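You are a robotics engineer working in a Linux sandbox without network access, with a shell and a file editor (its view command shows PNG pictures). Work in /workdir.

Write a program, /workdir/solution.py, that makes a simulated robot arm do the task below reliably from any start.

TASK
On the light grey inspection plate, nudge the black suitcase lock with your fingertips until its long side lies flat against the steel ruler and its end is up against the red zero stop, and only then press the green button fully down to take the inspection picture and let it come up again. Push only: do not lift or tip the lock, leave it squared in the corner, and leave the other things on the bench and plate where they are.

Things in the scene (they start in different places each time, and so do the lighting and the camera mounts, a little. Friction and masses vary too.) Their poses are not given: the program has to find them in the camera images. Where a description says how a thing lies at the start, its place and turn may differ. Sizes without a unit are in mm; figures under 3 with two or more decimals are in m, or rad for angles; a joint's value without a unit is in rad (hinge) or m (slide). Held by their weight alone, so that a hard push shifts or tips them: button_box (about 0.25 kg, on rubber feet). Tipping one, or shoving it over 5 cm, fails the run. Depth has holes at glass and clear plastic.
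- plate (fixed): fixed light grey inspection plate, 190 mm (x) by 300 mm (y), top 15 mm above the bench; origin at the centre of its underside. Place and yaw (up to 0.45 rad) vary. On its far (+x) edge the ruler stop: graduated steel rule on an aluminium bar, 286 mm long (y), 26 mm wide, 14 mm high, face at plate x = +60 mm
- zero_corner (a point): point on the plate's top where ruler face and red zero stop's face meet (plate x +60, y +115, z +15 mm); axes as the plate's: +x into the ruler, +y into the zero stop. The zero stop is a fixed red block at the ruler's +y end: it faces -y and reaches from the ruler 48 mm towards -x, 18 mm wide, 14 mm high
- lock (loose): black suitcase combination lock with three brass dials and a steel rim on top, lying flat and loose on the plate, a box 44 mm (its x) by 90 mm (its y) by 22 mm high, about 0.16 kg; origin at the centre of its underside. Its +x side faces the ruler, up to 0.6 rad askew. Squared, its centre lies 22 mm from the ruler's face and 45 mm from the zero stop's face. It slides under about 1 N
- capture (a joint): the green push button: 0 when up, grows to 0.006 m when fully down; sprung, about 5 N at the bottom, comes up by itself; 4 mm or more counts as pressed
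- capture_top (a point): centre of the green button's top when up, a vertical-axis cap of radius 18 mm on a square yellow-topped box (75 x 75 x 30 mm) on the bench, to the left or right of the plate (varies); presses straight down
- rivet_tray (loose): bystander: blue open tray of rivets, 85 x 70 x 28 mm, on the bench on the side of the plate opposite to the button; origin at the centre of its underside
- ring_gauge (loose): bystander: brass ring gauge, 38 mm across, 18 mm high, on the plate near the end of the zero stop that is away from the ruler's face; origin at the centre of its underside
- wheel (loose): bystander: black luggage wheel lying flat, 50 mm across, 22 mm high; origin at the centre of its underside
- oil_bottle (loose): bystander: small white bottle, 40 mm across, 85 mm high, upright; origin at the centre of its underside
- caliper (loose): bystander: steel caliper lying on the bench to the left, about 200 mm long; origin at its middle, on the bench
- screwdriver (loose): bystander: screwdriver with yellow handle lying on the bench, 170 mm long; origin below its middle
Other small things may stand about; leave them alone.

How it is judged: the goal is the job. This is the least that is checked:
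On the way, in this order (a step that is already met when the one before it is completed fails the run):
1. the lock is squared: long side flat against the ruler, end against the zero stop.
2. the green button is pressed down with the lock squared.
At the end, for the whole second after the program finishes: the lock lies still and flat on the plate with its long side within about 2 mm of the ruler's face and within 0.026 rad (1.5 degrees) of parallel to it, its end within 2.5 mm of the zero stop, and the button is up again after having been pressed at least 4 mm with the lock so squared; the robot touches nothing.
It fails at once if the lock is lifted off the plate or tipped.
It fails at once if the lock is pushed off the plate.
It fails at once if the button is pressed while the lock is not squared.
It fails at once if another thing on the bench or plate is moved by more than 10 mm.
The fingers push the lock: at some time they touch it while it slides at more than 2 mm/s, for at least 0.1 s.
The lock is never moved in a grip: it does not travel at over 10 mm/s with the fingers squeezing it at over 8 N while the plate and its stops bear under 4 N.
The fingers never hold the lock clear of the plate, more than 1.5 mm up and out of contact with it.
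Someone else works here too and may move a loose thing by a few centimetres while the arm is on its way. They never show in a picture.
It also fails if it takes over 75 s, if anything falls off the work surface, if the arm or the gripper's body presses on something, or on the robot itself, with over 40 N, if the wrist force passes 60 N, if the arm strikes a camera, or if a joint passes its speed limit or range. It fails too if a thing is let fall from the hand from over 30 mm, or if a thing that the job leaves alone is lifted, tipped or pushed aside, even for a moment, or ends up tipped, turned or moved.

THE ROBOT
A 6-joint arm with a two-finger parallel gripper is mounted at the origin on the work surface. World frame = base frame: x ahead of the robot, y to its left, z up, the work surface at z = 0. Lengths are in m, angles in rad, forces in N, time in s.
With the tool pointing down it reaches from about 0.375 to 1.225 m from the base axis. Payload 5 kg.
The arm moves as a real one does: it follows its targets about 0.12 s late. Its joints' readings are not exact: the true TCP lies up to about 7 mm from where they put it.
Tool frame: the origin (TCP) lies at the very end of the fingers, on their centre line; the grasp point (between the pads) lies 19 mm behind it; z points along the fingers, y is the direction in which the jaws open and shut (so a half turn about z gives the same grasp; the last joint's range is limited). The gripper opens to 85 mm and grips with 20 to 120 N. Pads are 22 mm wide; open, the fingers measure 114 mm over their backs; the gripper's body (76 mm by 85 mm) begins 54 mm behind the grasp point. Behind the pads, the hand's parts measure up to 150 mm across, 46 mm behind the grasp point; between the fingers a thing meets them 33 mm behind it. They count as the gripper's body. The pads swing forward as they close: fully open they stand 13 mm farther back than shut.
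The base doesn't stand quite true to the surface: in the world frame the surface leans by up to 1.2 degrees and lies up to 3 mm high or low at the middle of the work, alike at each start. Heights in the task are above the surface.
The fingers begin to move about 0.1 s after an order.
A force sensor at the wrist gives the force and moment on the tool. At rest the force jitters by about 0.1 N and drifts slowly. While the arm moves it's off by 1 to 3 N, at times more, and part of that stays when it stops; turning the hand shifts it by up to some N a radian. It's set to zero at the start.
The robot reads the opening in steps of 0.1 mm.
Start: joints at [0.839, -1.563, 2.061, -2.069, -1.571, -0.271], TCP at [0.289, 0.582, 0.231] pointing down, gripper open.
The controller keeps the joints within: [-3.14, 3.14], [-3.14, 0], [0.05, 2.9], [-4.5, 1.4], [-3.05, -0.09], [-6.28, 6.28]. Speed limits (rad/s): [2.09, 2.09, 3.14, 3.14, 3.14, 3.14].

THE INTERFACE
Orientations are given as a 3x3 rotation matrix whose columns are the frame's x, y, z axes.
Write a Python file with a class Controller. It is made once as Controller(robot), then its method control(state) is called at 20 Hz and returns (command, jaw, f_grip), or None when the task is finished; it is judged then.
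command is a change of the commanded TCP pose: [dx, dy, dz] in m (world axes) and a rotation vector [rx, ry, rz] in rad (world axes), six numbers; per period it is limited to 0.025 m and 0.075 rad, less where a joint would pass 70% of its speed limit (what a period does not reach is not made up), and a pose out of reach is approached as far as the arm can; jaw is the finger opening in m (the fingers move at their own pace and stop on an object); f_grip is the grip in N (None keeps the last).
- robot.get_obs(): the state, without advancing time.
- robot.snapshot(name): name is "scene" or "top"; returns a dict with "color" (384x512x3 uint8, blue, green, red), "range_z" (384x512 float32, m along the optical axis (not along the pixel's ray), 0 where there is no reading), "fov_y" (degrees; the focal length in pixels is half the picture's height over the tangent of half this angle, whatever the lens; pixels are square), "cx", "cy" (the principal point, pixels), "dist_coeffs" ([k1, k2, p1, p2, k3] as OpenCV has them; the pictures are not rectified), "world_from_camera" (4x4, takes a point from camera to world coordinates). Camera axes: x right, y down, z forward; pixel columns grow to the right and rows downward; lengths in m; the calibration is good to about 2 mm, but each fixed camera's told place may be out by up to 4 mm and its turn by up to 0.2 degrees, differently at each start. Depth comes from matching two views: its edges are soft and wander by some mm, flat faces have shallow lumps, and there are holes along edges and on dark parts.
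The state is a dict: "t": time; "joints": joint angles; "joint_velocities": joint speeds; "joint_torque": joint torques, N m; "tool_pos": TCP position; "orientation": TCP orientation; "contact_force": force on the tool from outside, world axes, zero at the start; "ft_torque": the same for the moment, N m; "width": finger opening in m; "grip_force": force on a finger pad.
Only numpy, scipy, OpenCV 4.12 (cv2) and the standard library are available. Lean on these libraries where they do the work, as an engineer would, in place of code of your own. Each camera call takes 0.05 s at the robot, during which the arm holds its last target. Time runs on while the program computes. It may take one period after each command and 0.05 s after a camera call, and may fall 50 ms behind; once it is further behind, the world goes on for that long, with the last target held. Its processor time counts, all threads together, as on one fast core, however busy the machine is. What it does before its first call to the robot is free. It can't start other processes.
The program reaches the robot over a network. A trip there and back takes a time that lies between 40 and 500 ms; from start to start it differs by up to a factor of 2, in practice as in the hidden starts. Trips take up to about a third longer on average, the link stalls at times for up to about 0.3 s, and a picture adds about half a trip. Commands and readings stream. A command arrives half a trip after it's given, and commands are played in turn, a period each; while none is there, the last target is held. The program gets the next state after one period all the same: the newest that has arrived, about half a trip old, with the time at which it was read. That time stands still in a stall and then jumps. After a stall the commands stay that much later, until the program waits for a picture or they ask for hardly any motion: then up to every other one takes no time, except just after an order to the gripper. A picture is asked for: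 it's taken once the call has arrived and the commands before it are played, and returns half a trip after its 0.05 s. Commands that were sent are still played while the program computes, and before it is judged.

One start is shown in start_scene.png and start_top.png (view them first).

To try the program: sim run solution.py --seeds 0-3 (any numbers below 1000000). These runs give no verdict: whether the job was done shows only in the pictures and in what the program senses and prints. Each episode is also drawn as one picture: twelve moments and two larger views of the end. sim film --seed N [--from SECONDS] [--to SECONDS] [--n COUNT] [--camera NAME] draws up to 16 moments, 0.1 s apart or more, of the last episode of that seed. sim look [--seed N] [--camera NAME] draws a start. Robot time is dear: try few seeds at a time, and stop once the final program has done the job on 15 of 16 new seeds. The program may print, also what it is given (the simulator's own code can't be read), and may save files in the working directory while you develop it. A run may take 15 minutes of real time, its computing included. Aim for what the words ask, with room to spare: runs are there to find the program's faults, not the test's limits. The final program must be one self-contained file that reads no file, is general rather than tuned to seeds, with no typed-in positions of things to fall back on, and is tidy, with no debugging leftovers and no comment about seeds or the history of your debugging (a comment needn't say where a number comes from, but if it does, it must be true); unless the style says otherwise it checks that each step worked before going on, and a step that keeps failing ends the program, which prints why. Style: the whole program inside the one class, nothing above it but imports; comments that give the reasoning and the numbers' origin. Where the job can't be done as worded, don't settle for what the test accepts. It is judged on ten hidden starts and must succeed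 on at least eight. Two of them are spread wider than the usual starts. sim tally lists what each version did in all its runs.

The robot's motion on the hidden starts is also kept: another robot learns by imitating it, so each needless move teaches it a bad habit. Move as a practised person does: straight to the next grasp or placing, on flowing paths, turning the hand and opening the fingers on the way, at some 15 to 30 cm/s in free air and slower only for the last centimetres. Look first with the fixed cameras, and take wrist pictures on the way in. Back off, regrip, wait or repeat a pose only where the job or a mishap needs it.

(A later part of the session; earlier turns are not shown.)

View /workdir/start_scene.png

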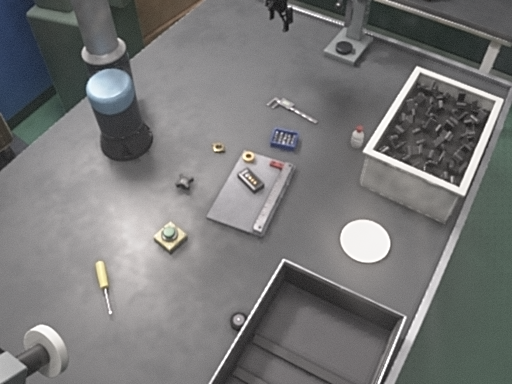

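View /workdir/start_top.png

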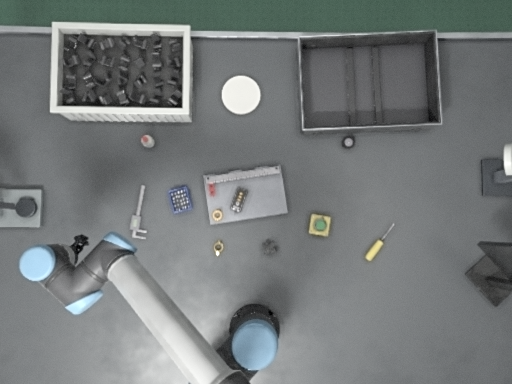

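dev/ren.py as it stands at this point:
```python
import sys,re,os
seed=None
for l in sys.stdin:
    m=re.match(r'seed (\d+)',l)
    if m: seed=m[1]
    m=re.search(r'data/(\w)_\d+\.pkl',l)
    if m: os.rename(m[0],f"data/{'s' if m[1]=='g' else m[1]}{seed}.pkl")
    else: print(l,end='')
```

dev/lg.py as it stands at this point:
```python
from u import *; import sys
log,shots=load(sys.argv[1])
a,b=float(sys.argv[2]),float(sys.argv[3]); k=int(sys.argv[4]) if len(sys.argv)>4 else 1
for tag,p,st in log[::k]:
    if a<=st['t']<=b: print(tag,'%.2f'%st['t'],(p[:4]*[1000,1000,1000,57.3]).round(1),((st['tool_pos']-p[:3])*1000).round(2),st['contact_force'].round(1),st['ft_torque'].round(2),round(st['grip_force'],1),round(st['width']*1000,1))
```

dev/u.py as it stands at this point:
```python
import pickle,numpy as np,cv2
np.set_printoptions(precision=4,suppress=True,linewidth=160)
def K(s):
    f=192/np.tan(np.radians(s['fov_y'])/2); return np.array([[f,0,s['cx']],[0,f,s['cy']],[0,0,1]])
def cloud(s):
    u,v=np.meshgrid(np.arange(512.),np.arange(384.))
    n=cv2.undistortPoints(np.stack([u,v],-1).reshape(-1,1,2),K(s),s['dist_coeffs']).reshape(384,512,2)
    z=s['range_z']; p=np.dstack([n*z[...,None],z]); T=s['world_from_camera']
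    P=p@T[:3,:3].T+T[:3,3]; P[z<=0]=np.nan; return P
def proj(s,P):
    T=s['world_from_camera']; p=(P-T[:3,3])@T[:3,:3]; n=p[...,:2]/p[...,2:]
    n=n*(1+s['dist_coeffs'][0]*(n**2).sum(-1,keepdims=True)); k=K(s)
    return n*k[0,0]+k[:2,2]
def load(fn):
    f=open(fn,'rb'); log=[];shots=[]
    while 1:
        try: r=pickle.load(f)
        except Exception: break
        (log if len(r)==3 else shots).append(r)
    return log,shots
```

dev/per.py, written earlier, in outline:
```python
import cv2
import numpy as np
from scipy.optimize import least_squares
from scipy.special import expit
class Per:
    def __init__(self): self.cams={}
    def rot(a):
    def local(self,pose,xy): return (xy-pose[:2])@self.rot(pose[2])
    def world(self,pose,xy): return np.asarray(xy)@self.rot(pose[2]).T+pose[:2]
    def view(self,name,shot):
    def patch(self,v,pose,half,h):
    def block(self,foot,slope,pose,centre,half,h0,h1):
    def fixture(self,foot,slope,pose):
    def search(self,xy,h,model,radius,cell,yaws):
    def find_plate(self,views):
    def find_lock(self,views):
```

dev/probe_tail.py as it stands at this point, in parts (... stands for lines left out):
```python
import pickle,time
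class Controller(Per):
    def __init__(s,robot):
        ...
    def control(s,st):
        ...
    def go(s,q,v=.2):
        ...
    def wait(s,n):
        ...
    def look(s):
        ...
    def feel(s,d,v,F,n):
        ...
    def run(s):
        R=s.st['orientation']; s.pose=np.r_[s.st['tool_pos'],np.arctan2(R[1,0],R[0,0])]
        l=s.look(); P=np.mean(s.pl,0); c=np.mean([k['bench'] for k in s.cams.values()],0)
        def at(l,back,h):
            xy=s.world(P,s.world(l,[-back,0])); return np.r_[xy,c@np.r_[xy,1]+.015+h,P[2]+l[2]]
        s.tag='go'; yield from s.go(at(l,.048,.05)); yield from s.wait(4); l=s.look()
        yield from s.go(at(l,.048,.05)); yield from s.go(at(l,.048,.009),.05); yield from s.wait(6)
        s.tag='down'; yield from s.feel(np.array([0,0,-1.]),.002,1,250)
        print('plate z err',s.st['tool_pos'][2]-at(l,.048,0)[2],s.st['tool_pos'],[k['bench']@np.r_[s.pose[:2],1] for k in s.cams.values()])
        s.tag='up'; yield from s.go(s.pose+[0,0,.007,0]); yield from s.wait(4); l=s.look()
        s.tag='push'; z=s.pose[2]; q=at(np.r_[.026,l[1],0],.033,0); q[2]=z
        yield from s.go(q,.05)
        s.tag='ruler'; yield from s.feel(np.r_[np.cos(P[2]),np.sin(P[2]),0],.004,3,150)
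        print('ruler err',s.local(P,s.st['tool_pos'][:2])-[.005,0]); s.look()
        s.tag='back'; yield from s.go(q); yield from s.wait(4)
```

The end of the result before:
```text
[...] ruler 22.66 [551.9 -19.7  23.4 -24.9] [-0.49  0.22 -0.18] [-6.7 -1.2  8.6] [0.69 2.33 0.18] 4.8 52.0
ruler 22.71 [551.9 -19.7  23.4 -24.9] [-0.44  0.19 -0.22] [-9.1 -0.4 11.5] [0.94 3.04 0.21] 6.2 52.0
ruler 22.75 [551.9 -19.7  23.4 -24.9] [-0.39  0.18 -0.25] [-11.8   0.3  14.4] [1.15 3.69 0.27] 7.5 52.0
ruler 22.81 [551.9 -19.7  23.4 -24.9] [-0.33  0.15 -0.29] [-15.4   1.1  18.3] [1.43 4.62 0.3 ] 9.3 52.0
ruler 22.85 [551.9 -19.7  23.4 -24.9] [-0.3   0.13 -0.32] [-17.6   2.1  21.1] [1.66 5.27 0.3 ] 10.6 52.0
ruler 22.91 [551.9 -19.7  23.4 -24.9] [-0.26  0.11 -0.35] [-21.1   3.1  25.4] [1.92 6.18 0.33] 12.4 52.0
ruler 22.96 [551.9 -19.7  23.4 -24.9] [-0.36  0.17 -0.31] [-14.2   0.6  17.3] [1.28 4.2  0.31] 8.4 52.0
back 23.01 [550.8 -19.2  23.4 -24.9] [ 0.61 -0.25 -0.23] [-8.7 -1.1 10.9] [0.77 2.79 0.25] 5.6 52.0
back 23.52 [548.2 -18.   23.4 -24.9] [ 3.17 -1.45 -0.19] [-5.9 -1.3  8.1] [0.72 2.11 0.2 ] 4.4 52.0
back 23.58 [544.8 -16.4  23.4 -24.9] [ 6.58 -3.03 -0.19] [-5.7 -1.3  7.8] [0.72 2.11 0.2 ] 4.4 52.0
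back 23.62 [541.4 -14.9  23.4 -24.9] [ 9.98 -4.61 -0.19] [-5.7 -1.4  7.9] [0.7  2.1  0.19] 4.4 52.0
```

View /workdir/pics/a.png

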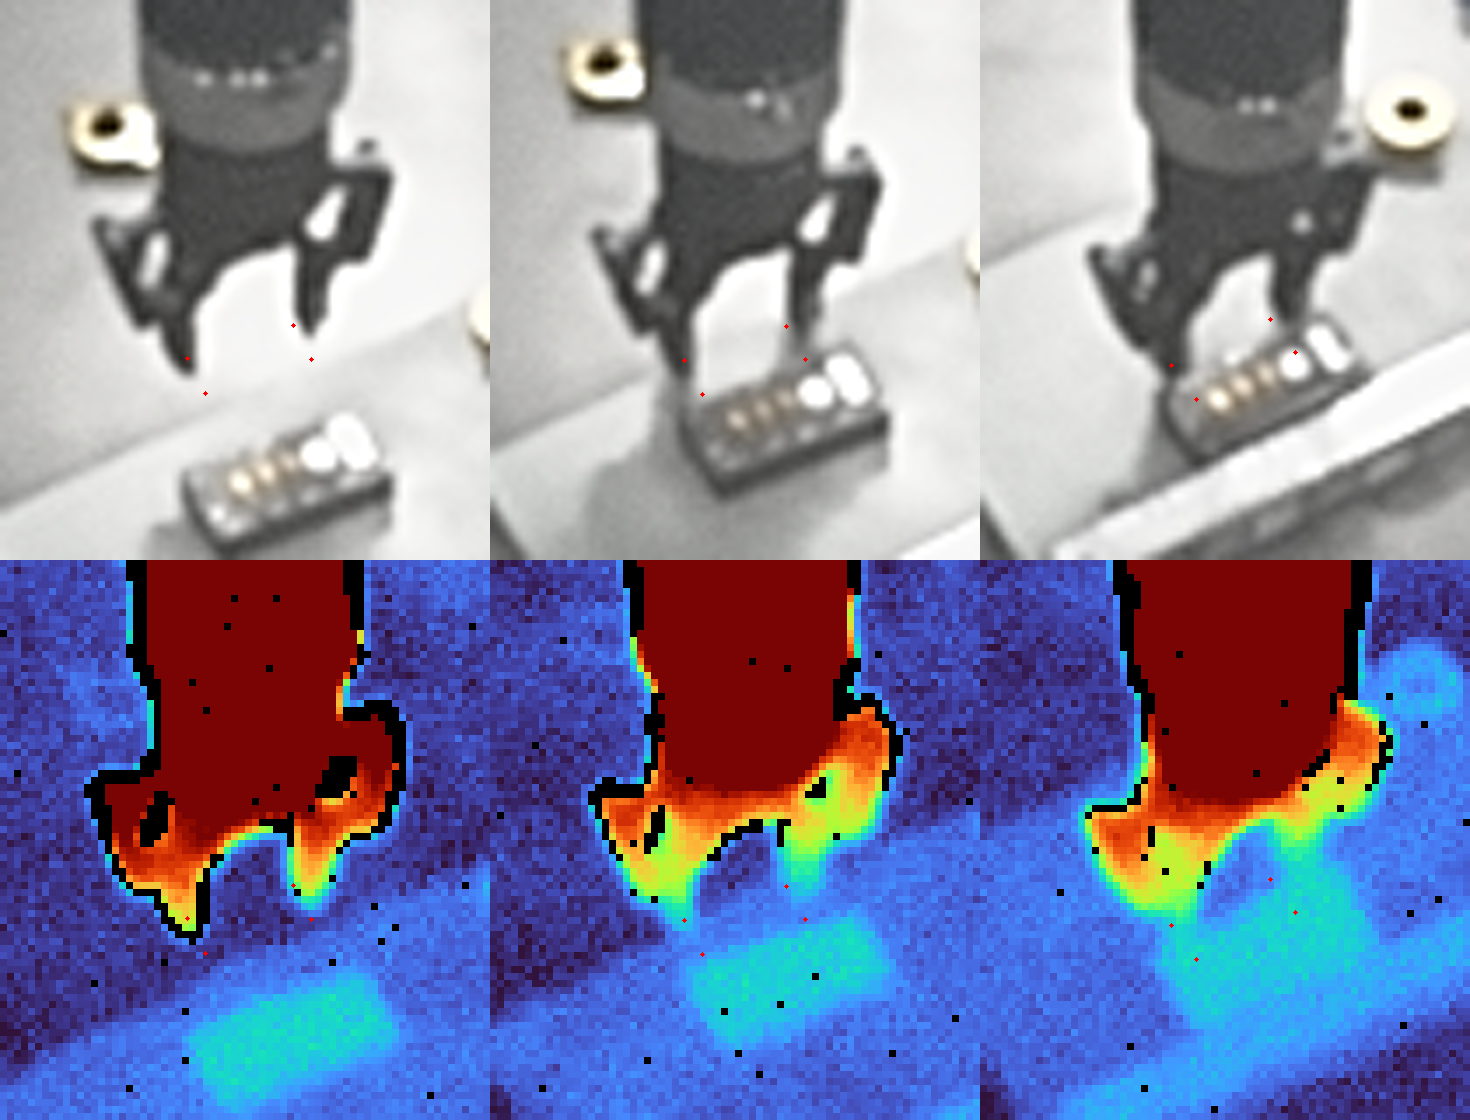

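```bash
cd /workdir; cp data/p0.pkl data/q0.pkl; python3 - <<'E'
s=open('dev/probe_tail.py').read()
s=s[:s.index("        s.tag='go'")]+'''
        def pp(x,y,h,a):
            xy=s.world(P,[x,y]); return np.r_[xy,c@np.r_[xy,1]+.015-.0037+h,P[2]+a]
        ex=np.r_[np.cos(P[2]),np.sin(P[2]),0]; ey=np.r_[-ex[1],ex[0],0]
        s.tag='go'
        for a in np.radians([150,120,90,60,30,0]):
            yield from s.go(pp(.0,-.13,.05,a)); yield from s.wait(6); s.look()
        yield from s.go(pp(-.085,-.016,.05,0)); yield from s.go(pp(-.085,-.016,.008,0),.1)
        yield from s.go(pp(.006,-.016,.008,0),.06); yield from s.go(pp(-.05,-.016,.008,0),.1)
        yield from s.go(pp(-.05,-.016,.008,1.5708)); yield from s.go(pp(-.027,-.016,.008,1.5708),.05); yield from s.wait(6)
        s.tag='back'; yield from s.feel(ex,.003,8,130); s.look()
        s.tag='go'; yield from s.go(pp(-.05,-.016,.008,1.5708)); yield from s.go(pp(-.04,-.05,.008,.35)); yield from s.go(pp(.015,-.05,.008,.35),.06); yield from s.wait(4); s.look()
        s.tag='slide'; yield from s.go(pp(.015,.036,.008,.35),.06); yield from s.wait(6)
        s.tag='stop'; yield from s.feel(ey,.003,5,150); print(s.local(P,s.hit[:2])); s.look()
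        s.tag='go'; yield from s.go(pp(.005,.03,.008,.35)); yield from s.go(pp(-.03,.0,.09,.35)); s.jaw=0; yield from s.wait(4); s.look()
        yield from s.go(np.r_[.4626,-.2976,.09,s.pose[3]]); yield from s.wait(4); s.look()
        yield from s.go(np.r_[.4626,-.2976,.062,s.pose[3]],.05); yield from s.wait(6)
        s.tag='button'; yield from s.feel(np.array([0,0,-1.]),.002,7,250)
        s.tag='up'; yield from s.go(s.pose+[0,0,.03,0])
'''
open('dev/probe2_tail.py','w').write(s)
E
cat dev/per.py dev/probe2_tail.py > dev/probe.py; sim run dev/probe.py --seeds 0 | python3 dev/ren.py;python3 dev/lg.py data/p0.pkl 0 75 3 | grep -v ^go
```

```text
seed 0: ran (59.53 s, 0.16 s of it while the program computed)
  peaks (forces smoothed over 0.04 s; joint_speed as a share of its limit): {'wrist_N': 22.03, 'joint_speed': 0.24}
  printed:
    0.0 lock [-33.7 -16.   -8.3  -1.1]
    6.65 lock [-34.1 -15.   -7.2  -0.2]
    8.575 lock [-35.3 -16.1 -10.1  -1. ]
    10.45 lock [-33.1 -16.9  -7.8  -1.5]
    12.3417 lock [-32.9 -17.   -7.4  -1. ]
    14.2333 lock [-33.3 -15.6  -6.6  -0.4]
    16.125 lock [-33.3 -16.5  -9.   -0.3]
    29.45 lock [ 37.5 -13.5   2.3   0.1]
    34.5167 lock [ 36.5 -16.1  -1.7  -0.5]
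    [0.01501836 0.04792747]
    42.3667 lock [39.  65.7  0.3 -0.6]
    44.275 lock [38.6 70.2 -2.7  0.1]
    47.55 lock [40.4 72.1 -1.3 -0.5]
seed 0 drawn, picture: /workdir/pics/film_45_0.png
1 run
back 26.32 [519.5  -5.3  23.8  65.1] [-2.22  1.03  0.04] [-0.1 -0.2 -0.3] [-0.01 -0.02  0.01] 0.0 52.0
back 26.45 [519.9  -5.5  23.8  65.1] [-0.83  0.38  0.02] [-0.2 -0.1 -0.1] [-0.04 -0.   -0.01] 0.0 52.0
back 26.61 [520.3  -5.7  23.8  65.1] [-0.87  0.41 -0.01] [-0.4 -0.   0.1] [-0.04  0.01  0.01] 0.0 52.0
back 26.77 [520.7  -5.9  23.8  65.1] [-0.84  0.39  0.  ] [-0.3 -0.2 -0.2] [-0.01  0.02 -0.  ] 0.0 52.0
back 26.92 [521.1  -6.1  23.8  65.1] [-0.84  0.39  0.  ] [-0.4  0.  -0.1] [-0.02  0.02 -0.01] 0.0 52.0
back 26.92 [521.5  -6.3  23.8  65.1] [-1.25  0.58  0.  ] [-0.4  0.  -0.1] [-0.02  0.02 -0.01] 0.0 52.0
back 27.21 [521.9  -6.5  23.8  65.1] [-0.98  0.46  0.  ] [-0.5  0.  -0.1] [-0.02 -0.01 -0.01] 0.0 52.0
back 27.36 [522.3  -6.7  23.8  65.1] [-1.    0.47 -0.  ] [-0.4  0.2 -0.2] [-0.03  0.   -0.  ] 0.0 52.0
back 27.51 [522.7  -6.9  23.8  65.1] [-0.83  0.39  0.  ] [0.1 0.4 0.2] [-0.01 -0.01 -0.01] 0.0 52.0
back 27.66 [523.1  -7.   23.8  65.1] [-0.82  0.38  0.  ] [-0.2  0.3  0. ] [-0.02  0.02 -0.  ] 0.0 52.0
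back 27.81 [523.5  -7.2  23.8  65.1] [-0.82  0.38 -0.  ] [-0.1  0.2  0.1] [-0.02  0.01  0.  ] 0.0 52.0
back 27.97 [523.9  -7.4  23.8  65.1] [-0.81  0.38 -0.01] [-1.   0.2  0.1] [0.03 0.15 0.  ] 0.3 52.0
back 28.11 [524.4  -7.6  23.8  65.1] [-0.85  0.4  -0.02] [-0.9  0.3  0.3] [0.03 0.14 0.01] 0.3 52.0
back 28.26 [524.8  -7.8  23.8  65.1] [-0.85  0.4  -0.02] [-1.1  0.5  0.1] [0.05 0.12 0.  ] 0.3 52.0
back 28.41 [525.2  -8.   23.8  65.1] [-0.86  0.4  -0.02] [-0.8  0.3  0.4] [ 0.04  0.14 -0.01] 0.3 52.0
back 28.42 [525.6  -8.2  23.8  65.1] [-1.24  0.58 -0.02] [-1.   0.5  0.5] [0.05 0.12 0.  ] 0.3 52.0
back 28.72 [526.   -8.4  23.8  65.1] [-1.02  0.47 -0.02] [-0.6  0.5  0.3] [0.04 0.12 0.  ] 0.2 52.0
back 28.87 [526.4  -8.6  23.8  65.1] [-1.2   0.55 -0.03] [-1.6  0.6  0.7] [0.06 0.36 0.  ] 0.8 52.0
back 29.02 [525.8  -8.3  23.8  65.1] [-0.37  0.17 -0.21] [-9.9  3.9  9.2] [ 0.83  2.42 -0.04] 5.4 52.0
back 29.16 [525.8  -8.3  23.8  65.1] [-0.21  0.1  -0.3 ] [-15.1   5.4  14.6] [ 1.24  3.7  -0.06] 8.3 52.0
back 29.32 [525.8  -8.3  23.8  65.1] [-0.41  0.22 -0.21] [-8.8  3.2  8.1] [ 0.73  2.11 -0.02] 4.7 52.0
slide 35.02 [543.3 -53.4  23.   -4.8] [-0.19 -0.41 -0.01] [ 2.6 -2.5  0.1] [-0.1  -0.1  -0.03] 0.0 52.0
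slide 35.15 [544.3 -51.3  23.1  -4.8] [-1.13 -2.44 -0.03] [ 2.6 -2.5  0.2] [-0.12 -0.12 -0.04] 0.0 52.0
slide 35.32 [545.9 -47.8  23.1  -4.8] [-2.42 -5.21 -0.07] [ 2.4 -2.7  0.3] [-0.11 -0.07 -0.04] 0.0 52.0
slide 35.46 [548.1 -43.   23.2  -4.8] [-3.66 -7.9  -0.1 ] [ 2.2 -3.1  0.2] [-0.12 -0.08 -0.05] 0.0 52.0
slide 35.62 [550.8 -37.1  23.2  -4.8] [-4.54 -9.8  -0.12] [ 2.4 -2.8  0.1] [-0.13 -0.09 -0.04] 0.0 52.0
slide 35.77 [553.9 -30.6  23.3  -4.8] [ -5.35 -11.55  -0.14] [ 2.  -4.4 -0.4] [-0.5   0.13 -0.08] 0.7 52.0
slide 35.92 [557.2 -23.4  23.4  -4.8] [ -6.   -12.96  -0.17] [ 2.2 -3.2  0.4] [-0.23 -0.04 -0.04] 0.2 52.0
slide 36.07 [560.6 -16.   23.5  -4.8] [ -6.36 -13.74  -0.18] [ 2.9 -2.5  0.4] [-0.23 -0.03 -0.04] 0.2 52.0
slide 36.21 [564.1  -8.6  23.6  -4.8] [ -6.69 -14.45  -0.19] [ 2.  -3.9 -0.3] [-0.21 -0.05 -0.05] 0.2 52.0
slide 36.36 [567.4  -1.3  23.7  -4.8] [ -6.62 -14.3   -0.19] [ 1.5 -3.9 -0.5] [-0.2  -0.04 -0.03] 0.2 52.0
slide 36.51 [570.6   5.5  23.8  -4.8] [ -6.34 -13.68  -0.18] [ 3.1 -3.3 -0.3] [-0.23 -0.02 -0.03] 0.2 52.0
slide 36.67 [573.4  11.6  23.9  -4.8] [ -5.65 -12.19  -0.16] [ 2.5 -3.2 -0.4] [-0.23 -0.02 -0.05] 0.2 52.0
slide 36.80 [575.8  16.8  23.9  -4.8] [ -5.27 -11.36  -0.15] [ 2.5 -3.  -0.1] [-0.19 -0.04 -0.04] 0.2 52.0
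slide 36.95 [577.7  20.7  24.   -4.8] [-4.32 -9.32 -0.13] [ 2.9 -2.5  0.1] [-0.2  -0.06 -0.05] 0.2 52.0
slide 37.12 [578.9  23.3  24.   -4.8] [-2.98 -6.43 -0.09] [ 2.4 -3.2 -0.1] [-0.2  -0.04 -0.04] 0.2 52.0
slide 37.27 [579.3  24.2  24.   -4.8] [-1.61 -3.45 -0.05] [ 2.7 -3.3  0.3] [-0.2  -0.03 -0.03] 0.2 52.0
slide 37.42 [579.3  24.2  24.   -4.8] [-0.47 -0.98 -0.02] [ 2.6 -3.  -0. ] [-0.2  -0.04 -0.04] 0.2 52.0
slide 37.56 [579.3  24.2  24.   -4.8] [-0.07 -0.12 -0.01] [ 2.6 -3.1 -0. ] [-0.23 -0.07 -0.04] 0.2 52.0
stop 37.71 [579.5  24.6  24.   -4.8] [-0.21 -0.43 -0.01] [ 2.5 -3.2  0. ] [-0.22 -0.03 -0.05] 0.2 52.0
stop 37.87 [579.7  25.1  24.   -4.8] [-0.37 -0.76 -0.01] [ 2.3 -3.3  0. ] [-0.22 -0.07 -0.04] 0.2 52.0
stop 38.02 [579.9  25.5  24.   -4.8] [-0.39 -0.81 -0.01] [ 2.4 -3.2 -0.1] [-0.22 -0.03 -0.04] 0.2 52.0
stop 38.17 [580.   25.9  24.   -4.8] [-0.39 -0.81 -0.01] [ 2.4 -3.3  0.1] [-0.21 -0.05 -0.05] 0.2 52.0
stop 38.32 [580.2  26.3  24.   -4.8] [-0.39 -0.81 -0.01] [ 2.6 -3.1  0.1] [-0.22 -0.05 -0.05] 0.2 52.0
stop 38.46 [580.4  26.7  24.   -4.8] [-0.39 -0.84 -0.01] [ 2.7 -3.3  0.2] [-0.23 -0.03 -0.05] 0.2 52.0
stop 38.60 [580.6  27.1  24.   -4.8] [-0.4  -0.86 -0.01] [ 2.4 -3.2 -0.1] [-0.23 -0.04 -0.02] 0.2 52.0
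stop 38.77 [580.8  27.5  24.   -4.8] [-0.38 -0.82 -0.01] [ 2.8 -3.2  0.1] [-0.23 -0.02 -0.04] 0.2 52.0
stop 38.92 [581.   27.9  24.   -4.8] [-0.38 -0.82 -0.  ] [ 2.6 -3.2  0.1] [-0.21 -0.03 -0.04] 0.2 52.0
stop 39.07 [581.2  28.3  24.   -4.8] [-0.38 -0.82 -0.  ] [ 2.5 -3.   0.2] [-0.23 -0.01 -0.04] 0.2 52.0
stop 39.20 [581.4  28.7  24.   -4.8] [-0.4  -0.86 -0.  ] [ 2.3 -2.9 -0.1] [-0.24 -0.04 -0.05] 0.2 52.0
stop 39.36 [581.6  29.1  24.   -4.8] [-0.39 -0.84  0.  ] [ 2.4 -2.8  0.2] [-0.23 -0.   -0.04] 0.2 52.0
stop 39.52 [581.7  29.5  24.   -4.8] [-0.38 -0.82  0.  ] [ 2.2 -2.9  0.1] [-0.23 -0.04 -0.04] 0.2 52.0
stop 39.67 [581.9  30.   24.   -4.8] [-0.37 -0.82  0.  ] [ 2.4 -3.1  0.3] [-0.23 -0.03 -0.05] 0.3 52.0
stop 39.82 [582.1  30.4  24.   -4.8] [-0.37 -0.82  0.  ] [ 2.3 -3.1  0.4] [-0.25 -0.03 -0.05] 0.3 52.0
stop 39.97 [582.3  30.8  24.   -4.8] [-0.37 -0.82  0.  ] [ 2.3 -2.9  0.3] [-0.23 -0.04 -0.03] 0.3 52.0
stop 40.10 [582.5  31.2  24.   -4.8] [-0.39 -0.87  0.  ] [ 2.2 -3.1  0.3] [-0.24 -0.04 -0.04] 0.3 52.0
stop 40.27 [582.7  31.6  24.   -4.8] [-0.37 -0.82  0.01] [ 2.2 -3.   0.4] [-0.25 -0.01 -0.05] 0.3 52.0
stop 40.42 [582.9  32.   24.   -4.8] [-0.37 -0.82  0.01] [ 2.3 -3.   0.4] [-0.23 -0.02 -0.05] 0.3 52.0
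stop 40.57 [583.1  32.4  24.   -4.8] [-0.37 -0.82  0.01] [ 2.4 -3.   0.4] [-0.23 -0.01 -0.05] 0.3 52.0
stop 40.72 [583.3  32.8  24.   -4.8] [-0.37 -0.82  0.01] [ 2.3 -3.1  0.6] [-0.23  0.01 -0.03] 0.3 52.0
stop 40.87 [583.4  33.2  24.   -4.8] [-0.37 -0.82  0.01] [ 2.2 -2.7  0.4] [-0.23 -0.01 -0.05] 0.3 52.0
stop 41.02 [583.6  33.6  24.   -4.8] [-0.37 -0.82  0.01] [ 2.2 -3.   0.6] [-0.25 -0.   -0.05] 0.3 52.0
stop 41.17 [583.8  34.   24.   -4.8] [-0.37 -0.82  0.01] [ 2.2 -2.9  0.4] [-0.25 -0.01 -0.05] 0.3 52.0
stop 41.32 [584.   34.4  24.   -4.8] [-0.37 -0.82  0.01] [ 2.4 -2.9  0.5] [-0.26 -0.01 -0.06] 0.3 52.0
stop 41.47 [584.2  34.9  24.   -4.8] [-0.36 -0.83  0.01] [ 2.5 -3.   0.5] [-0.25  0.   -0.06] 0.3 52.0
stop 41.61 [584.4  35.3  24.   -4.8] [-0.37 -0.85  0.01] [ 2.4 -3.   0.6] [-0.23  0.   -0.07] 0.3 52.0
stop 41.77 [584.6  35.7  24.   -4.8] [-0.38 -0.86  0.01] [ 1.2 -4.2  1.1] [-0.63  0.24 -0.07] 1.1 52.0
stop 41.92 [584.3  35.1  24.   -4.8] [-0.01 -0.07 -0.  ] [-0.4 -7.7  2. ] [-1.55  0.77 -0.13] 2.9 52.0
stop 42.07 [584.3  35.1  24.   -4.8] [ 0.09  0.14 -0.02] [ -2.3 -10.8   3.1] [-2.57  1.3  -0.2 ] 4.9 52.0
stop 42.20 [584.3  35.1  24.   -4.8] [-0.02 -0.16 -0.01] [-0.1 -7.3  1.7] [-1.53  0.67 -0.15] 2.8 52.0
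button 49.35 [ 462.6 -297.6   61.8   -4.8] [-0.02  0.02  0.21] [ 2.5 -2.4  0.1] [-0.1  -0.07 -0.05] 0.0 0.0
button 49.51 [ 462.6 -297.6   61.5   -4.8] [-0.    0.    0.49] [ 2.7 -2.7  0.3] [-0.13 -0.08 -0.04] 0.0 0.0
button 49.66 [ 462.6 -297.6   61.2   -4.8] [0.   0.   0.58] [ 2.7 -2.6  0.1] [-0.11 -0.09 -0.03] 0.0 0.0
button 49.81 [ 462.6 -297.6   60.9   -4.8] [ 0.   -0.    0.59] [ 2.8 -2.7  0.2] [-0.1  -0.09 -0.03] 0.0 0.0
button 49.95 [ 462.6 -297.6   60.6   -4.8] [-0.   0.   0.6] [ 2.6 -2.4  0.3] [-0.11 -0.1  -0.05] 0.0 0.0
button 50.11 [ 462.6 -297.6   60.3   -4.8] [-0.    0.    0.58] [ 2.8 -2.7  0.2] [-0.12 -0.09 -0.01] 0.0 0.0
button 50.24 [ 462.6 -297.6   60.    -4.8] [-0.    0.    0.62] [ 2.6 -2.6  0.2] [-0.13 -0.1  -0.05] 0.0 0.0
button 50.41 [ 462.6 -297.6   59.7   -4.8] [-0.    0.    0.58] [ 2.8 -2.7  0.4] [-0.11 -0.1  -0.02] 0.0 0.0
button 50.56 [ 462.6 -297.6   59.4   -4.8] [-0.    0.    0.58] [ 2.7 -2.5  0. ] [-0.11 -0.09 -0.03] 0.0 0.0
button 50.70 [ 462.6 -297.6   59.1   -4.8] [-0.   0.   0.6] [ 2.8 -2.5  0.2] [-0.11 -0.09 -0.04] 0.0 0.0
button 50.73 [ 462.6 -297.6   58.8   -4.8] [-0.    0.    0.83] [ 2.6 -2.5  0.3] [-0.12 -0.09 -0.03] 0.0 0.0
button 51.01 [ 462.6 -297.6   58.5   -4.8] [0.   0.   0.67] [ 2.8 -2.5  0.2] [-0.12 -0.09 -0.02] 0.0 0.0
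button 51.16 [ 462.6 -297.6   58.2   -4.8] [-0.    0.    0.58] [ 2.7 -2.6  0. ] [-0.12 -0.09 -0.01] 0.0 0.0
button 51.31 [ 462.6 -297.6   57.9   -4.8] [-0.    0.    0.57] [ 2.7 -2.7  0.2] [-0.11 -0.08 -0.03] 0.0 0.0
button 51.46 [ 462.6 -297.6   57.6   -4.8] [-0.    0.    0.57] [ 2.6 -2.5 -0. ] [-0.12 -0.08 -0.03] 0.0 0.0
button 51.60 [ 462.6 -297.6   57.3   -4.8] [-0.    0.    0.58] [ 2.8 -2.5 -0.1] [-0.11 -0.08 -0.03] 0.0 0.0
button 51.76 [ 462.6 -297.6   57.    -4.8] [-0.    0.    0.57] [ 2.6 -2.6 -0. ] [-0.12 -0.1  -0.04] 0.0 0.0
button 51.91 [ 462.6 -297.6   56.7   -4.8] [-0.    0.    0.56] [ 2.6 -2.5  0. ] [-0.11 -0.09 -0.05] 0.0 0.0
button 52.06 [ 462.6 -297.6   56.4   -4.8] [-0.    0.    0.57] [ 2.7 -2.5  0. ] [-0.12 -0.11 -0.03] 0.0 0.0
button 52.21 [ 462.6 -297.6   56.1   -4.8] [-0.    0.    0.57] [ 2.6 -2.6 -0.2] [-0.1  -0.1  -0.05] 0.0 0.0
button 52.36 [ 462.6 -297.6   55.8   -4.8] [-0.    0.    0.57] [ 2.6 -2.7 -0.3] [-0.1  -0.08 -0.03] 0.0 0.0
button 52.51 [ 462.6 -297.6   55.5   -4.8] [-0.    0.    0.57] [ 2.7 -3.  -0.1] [-0.13 -0.08 -0.03] 0.0 0.0
button 52.65 [ 462.6 -297.6   55.2   -4.8] [-0.    0.    0.58] [ 2.9 -2.6 -0. ] [-0.12 -0.09 -0.01] 0.0 0.0
button 52.81 [ 462.6 -297.6   54.9   -4.8] [-0.    0.01  0.57] [ 2.7 -2.7 -0.1] [-0.12 -0.1  -0.04] 0.0 0.0
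button 52.96 [ 462.6 -297.6   54.6   -4.8] [-0.    0.    0.57] [ 2.7 -2.9  0.2] [-0.13 -0.09 -0.04] 0.0 0.0
button 53.11 [ 462.6 -297.6   54.3   -4.8] [-0.    0.    0.57] [ 2.6 -2.6  0.1] [-0.12 -0.09 -0.03] 0.0 0.0
button 53.26 [ 462.6 -297.6   54.    -4.8] [-0.    0.    0.57] [ 2.7 -2.7 -0.1] [-0.13 -0.08 -0.03] 0.0 0.0
button 53.39 [ 462.6 -297.6   53.7   -4.8] [-0.   0.   0.6] [ 2.8 -2.6 -0.2] [-0.1  -0.1  -0.03] 0.0 0.0
button 53.56 [ 462.6 -297.6   53.4   -4.8] [-0.    0.01  0.56] [ 2.8 -2.7 -0. ] [-0.12 -0.09 -0.03] 0.0 0.0
button 53.71 [ 462.6 -297.6   53.1   -4.8] [-0.    0.01  0.57] [ 2.6 -2.6 -0. ] [-0.13 -0.11 -0.03] 0.0 0.0
button 53.85 [ 462.6 -297.6   52.8   -4.8] [-0.    0.    0.58] [ 2.8 -2.7  0. ] [-0.11 -0.08 -0.03] 0.0 0.0
button 54.01 [ 462.6 -297.6   52.5   -4.8] [-0.    0.01  0.57] [ 2.6 -2.7  0.1] [-0.12 -0.09 -0.03] 0.0 0.0
button 54.15 [ 462.6 -297.6   52.2   -4.8] [ 0.01 -0.01  0.61] [ 2.4 -2.2  1.6] [ 0.02  0.04 -0.04] 0.7 0.0
button 54.31 [ 462.6 -297.6   51.9   -4.8] [ 0.01 -0.01  0.6 ] [ 2.2 -2.2  2. ] [ 0.03  0.08 -0.05] 0.8 0.0
button 54.46 [ 462.6 -297.6   51.6   -4.8] [ 0.01 -0.01  0.6 ] [ 2.1 -1.9  1.6] [ 0.08  0.1  -0.03] 0.9 0.0
button 54.60 [ 462.6 -297.6   51.3   -4.8] [ 0.01 -0.01  0.62] [ 2.  -2.   2.1] [ 0.1   0.1  -0.02] 0.9 0.0
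button 54.76 [ 462.6 -297.6   51.    -4.8] [ 0.01 -0.01  0.61] [ 1.9 -1.7  2.2] [ 0.12  0.14 -0.02] 1.0 0.0
button 54.90 [ 462.6 -297.6   50.7   -4.8] [ 0.01 -0.01  0.63] [ 1.9 -1.6  2.4] [ 0.14  0.16 -0.03] 1.1 0.0
button 55.05 [ 462.6 -297.6   50.4   -4.8] [ 0.01 -0.01  0.63] [ 1.4 -1.6  2.4] [ 0.2   0.17 -0.03] 1.2 0.0
button 55.21 [ 462.6 -297.6   50.1   -4.8] [ 0.01 -0.01  0.62] [ 1.8 -1.5  2.6] [ 0.18  0.22 -0.02] 1.3 0.0
button 55.35 [ 462.6 -297.6   49.8   -4.8] [ 0.01 -0.01  0.65] [ 1.6 -1.5  2.8] [ 0.22  0.22 -0.03] 1.4 0.0
button 55.50 [ 462.6 -297.6   49.5   -4.8] [ 0.01 -0.01  0.65] [ 1.6 -1.4  3.1] [ 0.24  0.24 -0.02] 1.4 0.0
button 55.66 [ 462.6 -297.6   49.2   -4.8] [ 0.01 -0.    0.64] [ 1.7 -1.4  3.1] [ 0.25  0.25 -0.04] 1.5 0.0
button 55.80 [ 462.6 -297.6   48.9   -4.8] [ 0.01 -0.    0.66] [ 1.4 -1.2  3.2] [ 0.29  0.28 -0.06] 1.6 0.0
button 55.95 [ 462.6 -297.6   48.6   -4.8] [0.01 0.   0.66] [ 1.4 -1.3  3.5] [ 0.29  0.32 -0.02] 1.7 0.0
button 56.11 [ 462.6 -297.6   48.3   -4.8] [ 0.01 -0.    0.64] [ 1.3 -1.1  3.5] [ 0.33  0.32 -0.04] 1.8 0.0
button 56.24 [ 462.6 -297.6   48.    -4.8] [ 0.01 -0.    0.68] [ 1.1 -1.2  3.7] [ 0.33  0.36 -0.02] 1.9 0.0
button 56.39 [ 462.6 -297.6   47.7   -4.8] [0.01 0.   0.68] [ 1.2 -1.   4. ] [ 0.38  0.38 -0.04] 2.0 0.0
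button 56.55 [ 462.6 -297.6   47.4   -4.8] [0.   0.   0.67] [ 1.4 -1.1  4.1] [ 0.39  0.39 -0.02] 2.0 0.0
button 56.71 [ 462.6 -297.6   47.1   -4.8] [0.   0.   0.65] [ 1.  -0.9  4.6] [ 0.42  0.42 -0.04] 2.1 0.0
button 56.86 [ 462.6 -297.6   46.8   -4.8] [0.   0.01 0.65] [ 0.8 -0.9  4.6] [ 0.44  0.44 -0.03] 2.2 0.0
button 57.01 [ 462.6 -297.6   46.5   -4.8] [0.   0.01 0.66] [ 0.5 -0.7  4.9] [ 0.47  0.45 -0.02] 2.3 0.0
button 57.14 [ 462.6 -297.6   46.2   -4.8] [0.   0.01 0.69] [ 0.8 -0.6  5.1] [ 0.5   0.48 -0.04] 2.4 0.0
button 57.31 [ 462.6 -297.6   46.7   -4.8] [ 0.03 -0.03 -0.06] [-1.4  1.1 11.2] [ 1.13  1.13 -0.03] 5.5 0.0
button 57.46 [ 462.6 -297.6   46.7   -4.8] [ 0.06 -0.07 -0.17] [-3.2  3.1 15.7] [ 1.64  1.65 -0.02] 7.8 0.0
button 57.59 [ 462.6 -297.6   46.7   -4.8] [ 0.01 -0.    0.07] [ 0.2 -0.3  5.8] [ 0.6   0.61 -0.02] 2.8 0.0
up 57.76 [ 462.6 -297.6   51.4   -4.8] [ 0.01  0.01 -4.6 ] [ 0.6 -0.4  5.2] [ 0.53  0.52 -0.02] 2.6 0.0
up 57.90 [ 462.6 -297.6   67.2   -4.8] [ -0.01   0.02 -20.36] [ 1.  -1.   4.5] [ 0.43  0.38 -0.03] 2.4 0.0
up 58.06 [ 462.6 -297.6   76.7   -4.8] [ -0.05   0.05 -23.51] [ 3.1 -3.5  0.1] [-0.14 -0.15 -0.02] 0.0 0.0
```

```bash
cd /workdir; cat > dev/v5.py <<'E'
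from u import *; import sys
log,shots=load('data/p0.pkl'); ims=[]
# resample each view on the tool's y-z plane
for sh,st in shots[1:7]:
    s=sh['scene']; u,v=proj(s,st['tool_pos']).astype(int); sl=np.s_[v-100:v+15,u-35:u+35]; Z=5
    ims.append(cv2.resize(s['color'][sl],None,fx=Z,fy=Z,interpolation=cv2.INTER_CUBIC))
    P=(cloud(s)[sl].reshape(-1,3)-st['tool_pos']); P=P[np.isfinite(P[:,0])]
    from scipy.optimize import least_squares
    o=[]
    for z in np.arange(.10,.30,.02):
        Q=P[(abs(P[:,2]-z-.01)<.01)&(np.hypot(*P[:,:2].T)<.07)]
        r=least_squares(lambda p:np.hypot(*(Q[:,:2]-p[:2]).T)-p[2],[0,0,.04]); o.append((r.x*1000).round(0))
    print(*o)
for k in(6,1):
    sh,st=shots[k]; s=sh['scene']
    y,z=np.meshgrid(np.arange(-175,175)*.0005,np.arange(535,-40,-1)*.0005)
    W=st['tool_pos']+y[...,None]*st['orientation'][:,1]+z[...,None]*[0,0,1]
    im=cv2.remap(s['color'],proj(s,W).astype(np.float32),None,cv2.INTER_CUBIC)
    im[15::40,::4]=(0,0,255); im[::4,15::40]=(0,0,255); ims.append(im)
cv2.imwrite('pics/a.png',np.vstack([np.hstack(ims[:4]),np.hstack(ims[4:])]))
E
python3 dev/v5.py
```

View /workdir/pics/a.png

```text
[-28.  40.  70.] [-0.  3. 36.] [ 3. -0. 34.] [ 0.  2. 39.] [ 2. -2. 40.] [ 1. -0. 43.] [ 1.  1. 43.] [ 4. -1. 39.] [ 1. -0. 42.] [-5.  7. 52.]
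[-12.  79.  97.] [-3.  6. 39.] [-1.  3. 39.] [-2.  5. 43.] [ 1. -0. 42.] [-1.  5. 47.] [-2.  8. 49.] [ 3.  2. 43.] [ 1.  2. 45.] [-3.  4. 49.]
[26.  2. 28.] [ 5. -0. 31.] [ 4. -1. 33.] [ 1.  1. 37.] [ 3. -2. 40.] [ 1.  1. 43.] [ 1.  3. 44.] [-0.  2. 45.] [-4.  5. 50.] [-4.  4. 50.]
[ -8. -64.  48.] [ 5. -5. 29.] [ 4. -3. 33.] [-5.  9. 47.] [ 2.  0. 43.] [ 3. -0. 42.] [ 4. -2. 40.] [ 4. -2. 39.] [-2.  3. 46.] [-4.  4. 49.]
[-646.   60.  662.] [-3.  3. 39.] [-4.  4. 42.] [ 0.  2. 39.] [-1.  3. 45.] [ 1.  0. 43.] [ 4. -2. 40.] [ 4. -2. 39.] [-2.  3. 47.] [-4.  5. 50.]
[-62.  34.  89.] [-5.  5. 39.] [-1.  4. 39.] [-2.  1. 39.] [ 1. -0. 41.] [ 0.  0. 43.] [ 2. -1. 41.] [ 3. -1. 40.] [-4.  4. 48.] [-5.  7. 52.]
```

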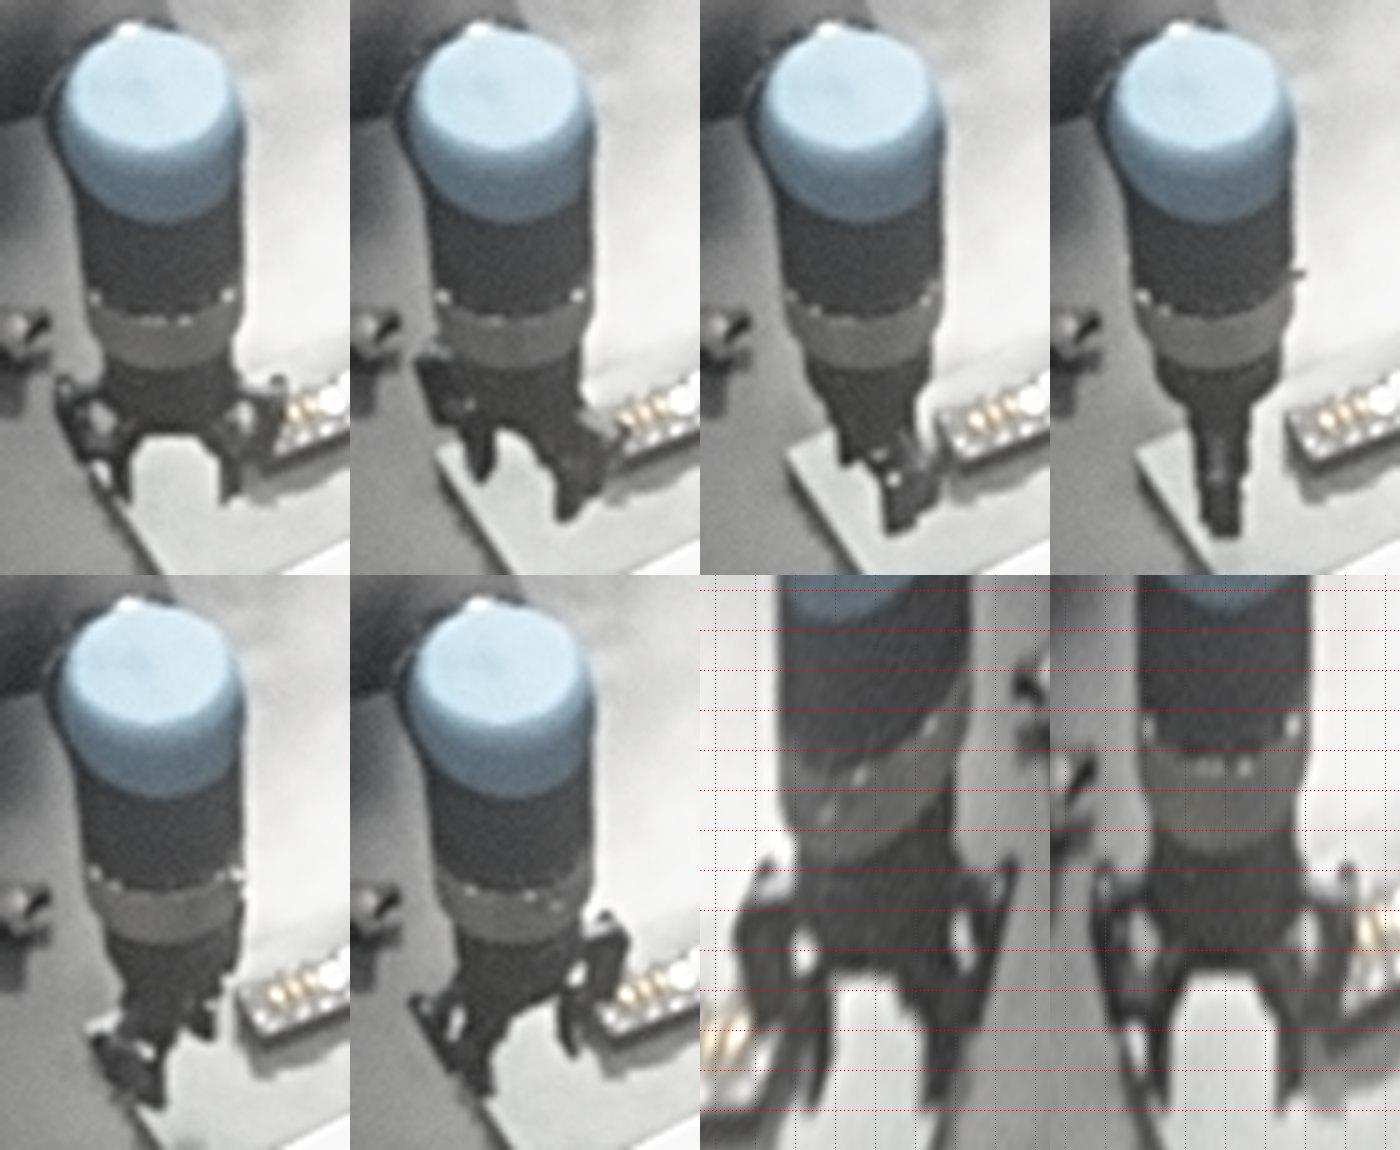

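```bash
cd /workdir; cat > solution.py <<'E'
from collections import deque
from itertools import product

import cv2
import numpy as np
from scipy import ndimage
from scipy.optimize import least_squares
from scipy.special import expit


class Controller:
    """Squares the lock in the plate's corner by pushing, then presses the button.

    1. Two spread fingertips push the lock's long side, steer it parallel to the
       ruler and bring it up to it.
    2. The hand turns a little, so that one fingertip is behind the lock's end and
       the other beside it. The first slides it to the zero stop, the second then
       presses it home against the ruler.
    3. A picture confirms it, and the shut fingers press the button.

    The arm is stiff and its readings come late, so it may meet a hard stop only
    at a creep. To keep the creep short, the scene camera measures the hand and
    the plate together, which cancels most of the camera's and the arm's errors.

    The job is a generator that yields one target (x, y, z, yaw) per period.
    A pose in the plane is (x, y, yaw). Units are m, rad, N and s.
    """

    class Mishap(Exception):
        """A step did not work; the text says why."""

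    PERIOD = 0.05
    TRIES = 3
    LAST_TRY_AT = 50.0      # a try takes up to about 20 s of the 75 s allowed

    # Shapes from the task's sizes: (centre, half sizes or radius, bottom, top),
    # heights above the bench. The button's cap with its collar is as seen in depth.
    PLATE_TOP, LOCK_TOP, BUTTON_TOP = 0.015, 0.037, 0.052
    LOCK_HALF = np.array([0.022, 0.045])
    PLATE = ((0, 0), (0.095, 0.150), 0, PLATE_TOP)
    RULER = ((0.073, 0), (0.013, 0.143), PLATE_TOP, 0.029)
    STOP = ((0.036, 0.124), (0.024, 0.009), PLATE_TOP, 0.029)
    FIXTURE = (PLATE, RULER, STOP)
    LOCK = (((0, 0), LOCK_HALF, PLATE_TOP, LOCK_TOP),)
    BUTTON = (((0, 0), (0.0375, 0.0375), 0, 0.030), ((0, 0), 0.020, 0.030, BUTTON_TOP))
    SQUARED = np.array([0.060, 0.115]) - LOCK_HALF      # the lock's goal on the plate
    STROKE = 0.006

    # At this opening the fingertips span 66 mm of the lock's 90 mm side, and the
    # swing of the pads leaves them about 3.4 mm short of the TCP.
    SPREAD, TIP_SHORT = 0.052, 0.0034
    NARROW = 0.022          # opening that fits both tips on the lock's 44 mm end
    PAD_HALF, PAD_THICK = 0.011, 0.007
    GRIP = 20               # the least there is; nothing is gripped
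    # One half of the hand at SPREAD, as prisms that match its outline in pictures:
    # (half thickness, corners as (from the centre line, above the TCP)), in mm.
    HAND = ((11, ((26, 3.4), (33, 3.4), (33, 41), (26, 41))),
            (12, ((28, 41), (36, 36), (56, 51), (54, 59), (30, 53))),
            (18, ((8, 100), (19, 104), (39, 50), (35, 42), (28, 46))),
            (12, ((56, 104), (67, 104), (57, 52), (47, 54))),
            (20, ((0, 86), (22, 86), (38, 105), (38, 200), (0, 200))))
    WRIST_RADIUS, WRIST_TOP = 0.044, 0.365

    PUSH_HEIGHT = 0.008     # tips above the plate: clear of it, yet low on the lock
    CLEAR_HEIGHT = 0.045    # tips above the plate: twice the lock's height
    RUN_UP = 0.012          # the fingers come to the lock from this far off
    MARGIN = 0.009          # the creep starts this far before an expected stop

    FREE, NEAR, PUSH, GENTLE = 0.26, 0.10, 0.06, 0.035      # speeds
    TURN_RATE = 0.9
    # Contacts measured 25 to 40 N/mm, and a force shows about 0.3 s after the
    # command that caused it: the target may lead the last reading by only 1.1 mm.
    CREEP, LEAD = 0.0035, 0.0011
    TOUCH = 2.0             # rise in force that marks a stop; noise is about 0.15 N
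    BUMP = 8.0              # more than the lock's friction plus the error in motion

    CELL, MAP_HALF = 0.004, 0.24    # the map of other things, in the plate's frame

    def __init__(self, robot):
        self.robot = robot
        self.state = None
        self.target = None
        self.jaw = self.SPREAD
        self.forces = deque(maxlen=7)
        self.cameras = {}
        self.hand_error = np.zeros(3)   # hand as seen, less hand as the joints tell
        self.button = None              # in the scene camera's world
        self.clutter = np.zeros((round(2 * self.MAP_HALF / self.CELL),) * 2, bool)
        self.job = self.run()

    def control(self, state):
        self.state = state
        self.forces.append(state["contact_force"])
        if self.target is None:
            self.target = self.measured_pose()
        target = next(self.job, None)
        if target is None:
            return None
        step, self.target = target - self.target, target
        return np.r_[step[:3], 0, 0, step[3]], self.jaw, self.GRIP

    # ------------------------------------------------------------------ the job

    def run(self):
        for _ in range(self.TRIES):
            try:
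                lock = self.survey() if self.button is None else self.look_at_lock("top", "scene")
                yield from self.square(lock)
                yield from self.go_to_button()
                yield from self.press_button()
                print("Done: the lock is squared and the button was pressed and let go.")
                return
            except self.Mishap as mishap:
                reason = mishap
                print(f"Step failed: {reason}")
            yield from self.withdraw()
            if self.state["t"] > self.LAST_TRY_AT:
                break
        print(f"Giving up: {reason}")
E
cat > dev/t2.py <<'E'
from u import *
import sys; sys.path.insert(0,'.')
from solution import Controller as C
from per import Per
def hand(s,st,draw=False):
    tcp,R=st['tool_pos'],st['orientation']; Z=4
    parts=[proj(s,tcp+np.array([(a*t,side*y,-h) for y,h in pts for a in(-1,1)])/1000@R.T) for t,pts in C.HAND for side in(-1,1)]
    f=np.vstack(parts[:-2]); lo=np.floor(f.min(0)).astype(int)-9; hi=np.ceil(f.max(0)).astype(int)+10
    crop=s['color'][lo[1]:hi[1],lo[0]:hi[0]]
    g=cv2.resize(np.log(crop.mean(2).astype(np.float32)+20),None,fx=Z,fy=Z,interpolation=cv2.INTER_CUBIC)
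    m=np.ones_like(g)
    for p in parts: cv2.fillConvexPoly(m,cv2.convexHull(np.rint((p-lo+.5)*Z-.5).astype(np.int32)),0)
    G=np.dstack(np.gradient(g)); G/=np.linalg.norm(G,axis=2,keepdims=True)+.05
    n=6*Z; M=np.dstack(np.gradient(cv2.GaussianBlur(m,(0,0),2)))[n:-n,n:-n]
    _,sc,_,at=cv2.minMaxLoc(cv2.matchTemplate(G,M,cv2.TM_CCORR_NORMED)); sh=(np.array(at)-n)/Z
    P=cloud(s).reshape(-1,3)-tcp; r=np.hypot(P[:,0],P[:,1]); d=(s['world_from_camera'][:3,3]-tcp)[:2]; d/=np.linalg.norm(d)
    rad=np.median(r[(abs(P[:,2]-.24)<.04)&(r<.07)&(P[:,:2]@d>.8*r)]); top=np.median(P[(P[:,2]>.3)&(r<.025),2])
    im=cv2.resize(crop,None,fx=Z,fy=Z,interpolation=cv2.INTER_CUBIC)
    cs,_=cv2.findContours((m==0).astype(np.uint8),cv2.RETR_LIST,cv2.CHAIN_APPROX_NONE); cv2.drawContours(im,cs,-1,(0,255,0),1,offset=tuple((sh*Z).astype(int)))
    return sh,sc,rad,top,im
if __name__=='__main__':
  ims=[]
  for sh,st in load('data/p0.pkl')[1][1:7]+load('data/q0.pkl')[1][1:4]:
    o=hand(sh['scene'],st); print(o[:4]); ims.append(cv2.resize(o[4],(450,400)))
  cv2.imwrite('pics/a.png',np.vstack([np.hstack(ims[i:i+3]) for i in range(0,9,3)]))
E
python3 dev/t2.py
```

View /workdir/pics/a.png

```text
(array([-0.25, -2.  ]), 0.4431625008583069, np.float64(0.04320733381381504), np.float64(0.34349182644009424))
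(array([-0.25, -2.25]), 0.3598182201385498, np.float64(0.0435163966801302), np.float64(0.344031705030331))
(array([-0.25, -2.  ]), 0.30629733204841614, np.float64(0.04333215766444558), np.float64(0.3443871435131315))
(array([-0.5 , -2.25]), 0.27103564143180847, np.float64(0.043328956243545116), np.float64(0.3443736674721963))
(array([-1.  , -1.75]), 0.35152679681777954, np.float64(0.0431797590371357), np.float64(0.34364568915805566))
(array([-0.5, -2. ]), 0.3306591808795929, np.float64(0.0430669340166603), np.float64(0.34384707193776515))
(array([-0.75, -2.25]), 0.35301244258880615, np.float64(0.04591960564586395), np.float64(0.34731253432795844))
(array([-1., -2.]), 0.3310486972332001, np.float64(0.04444025699094627), np.float64(0.34647639905724276))
(array([-0.75, -2.5 ]), 0.33529579639434814, np.float64(0.04598609842224985), np.float64(0.342733537419949))
```

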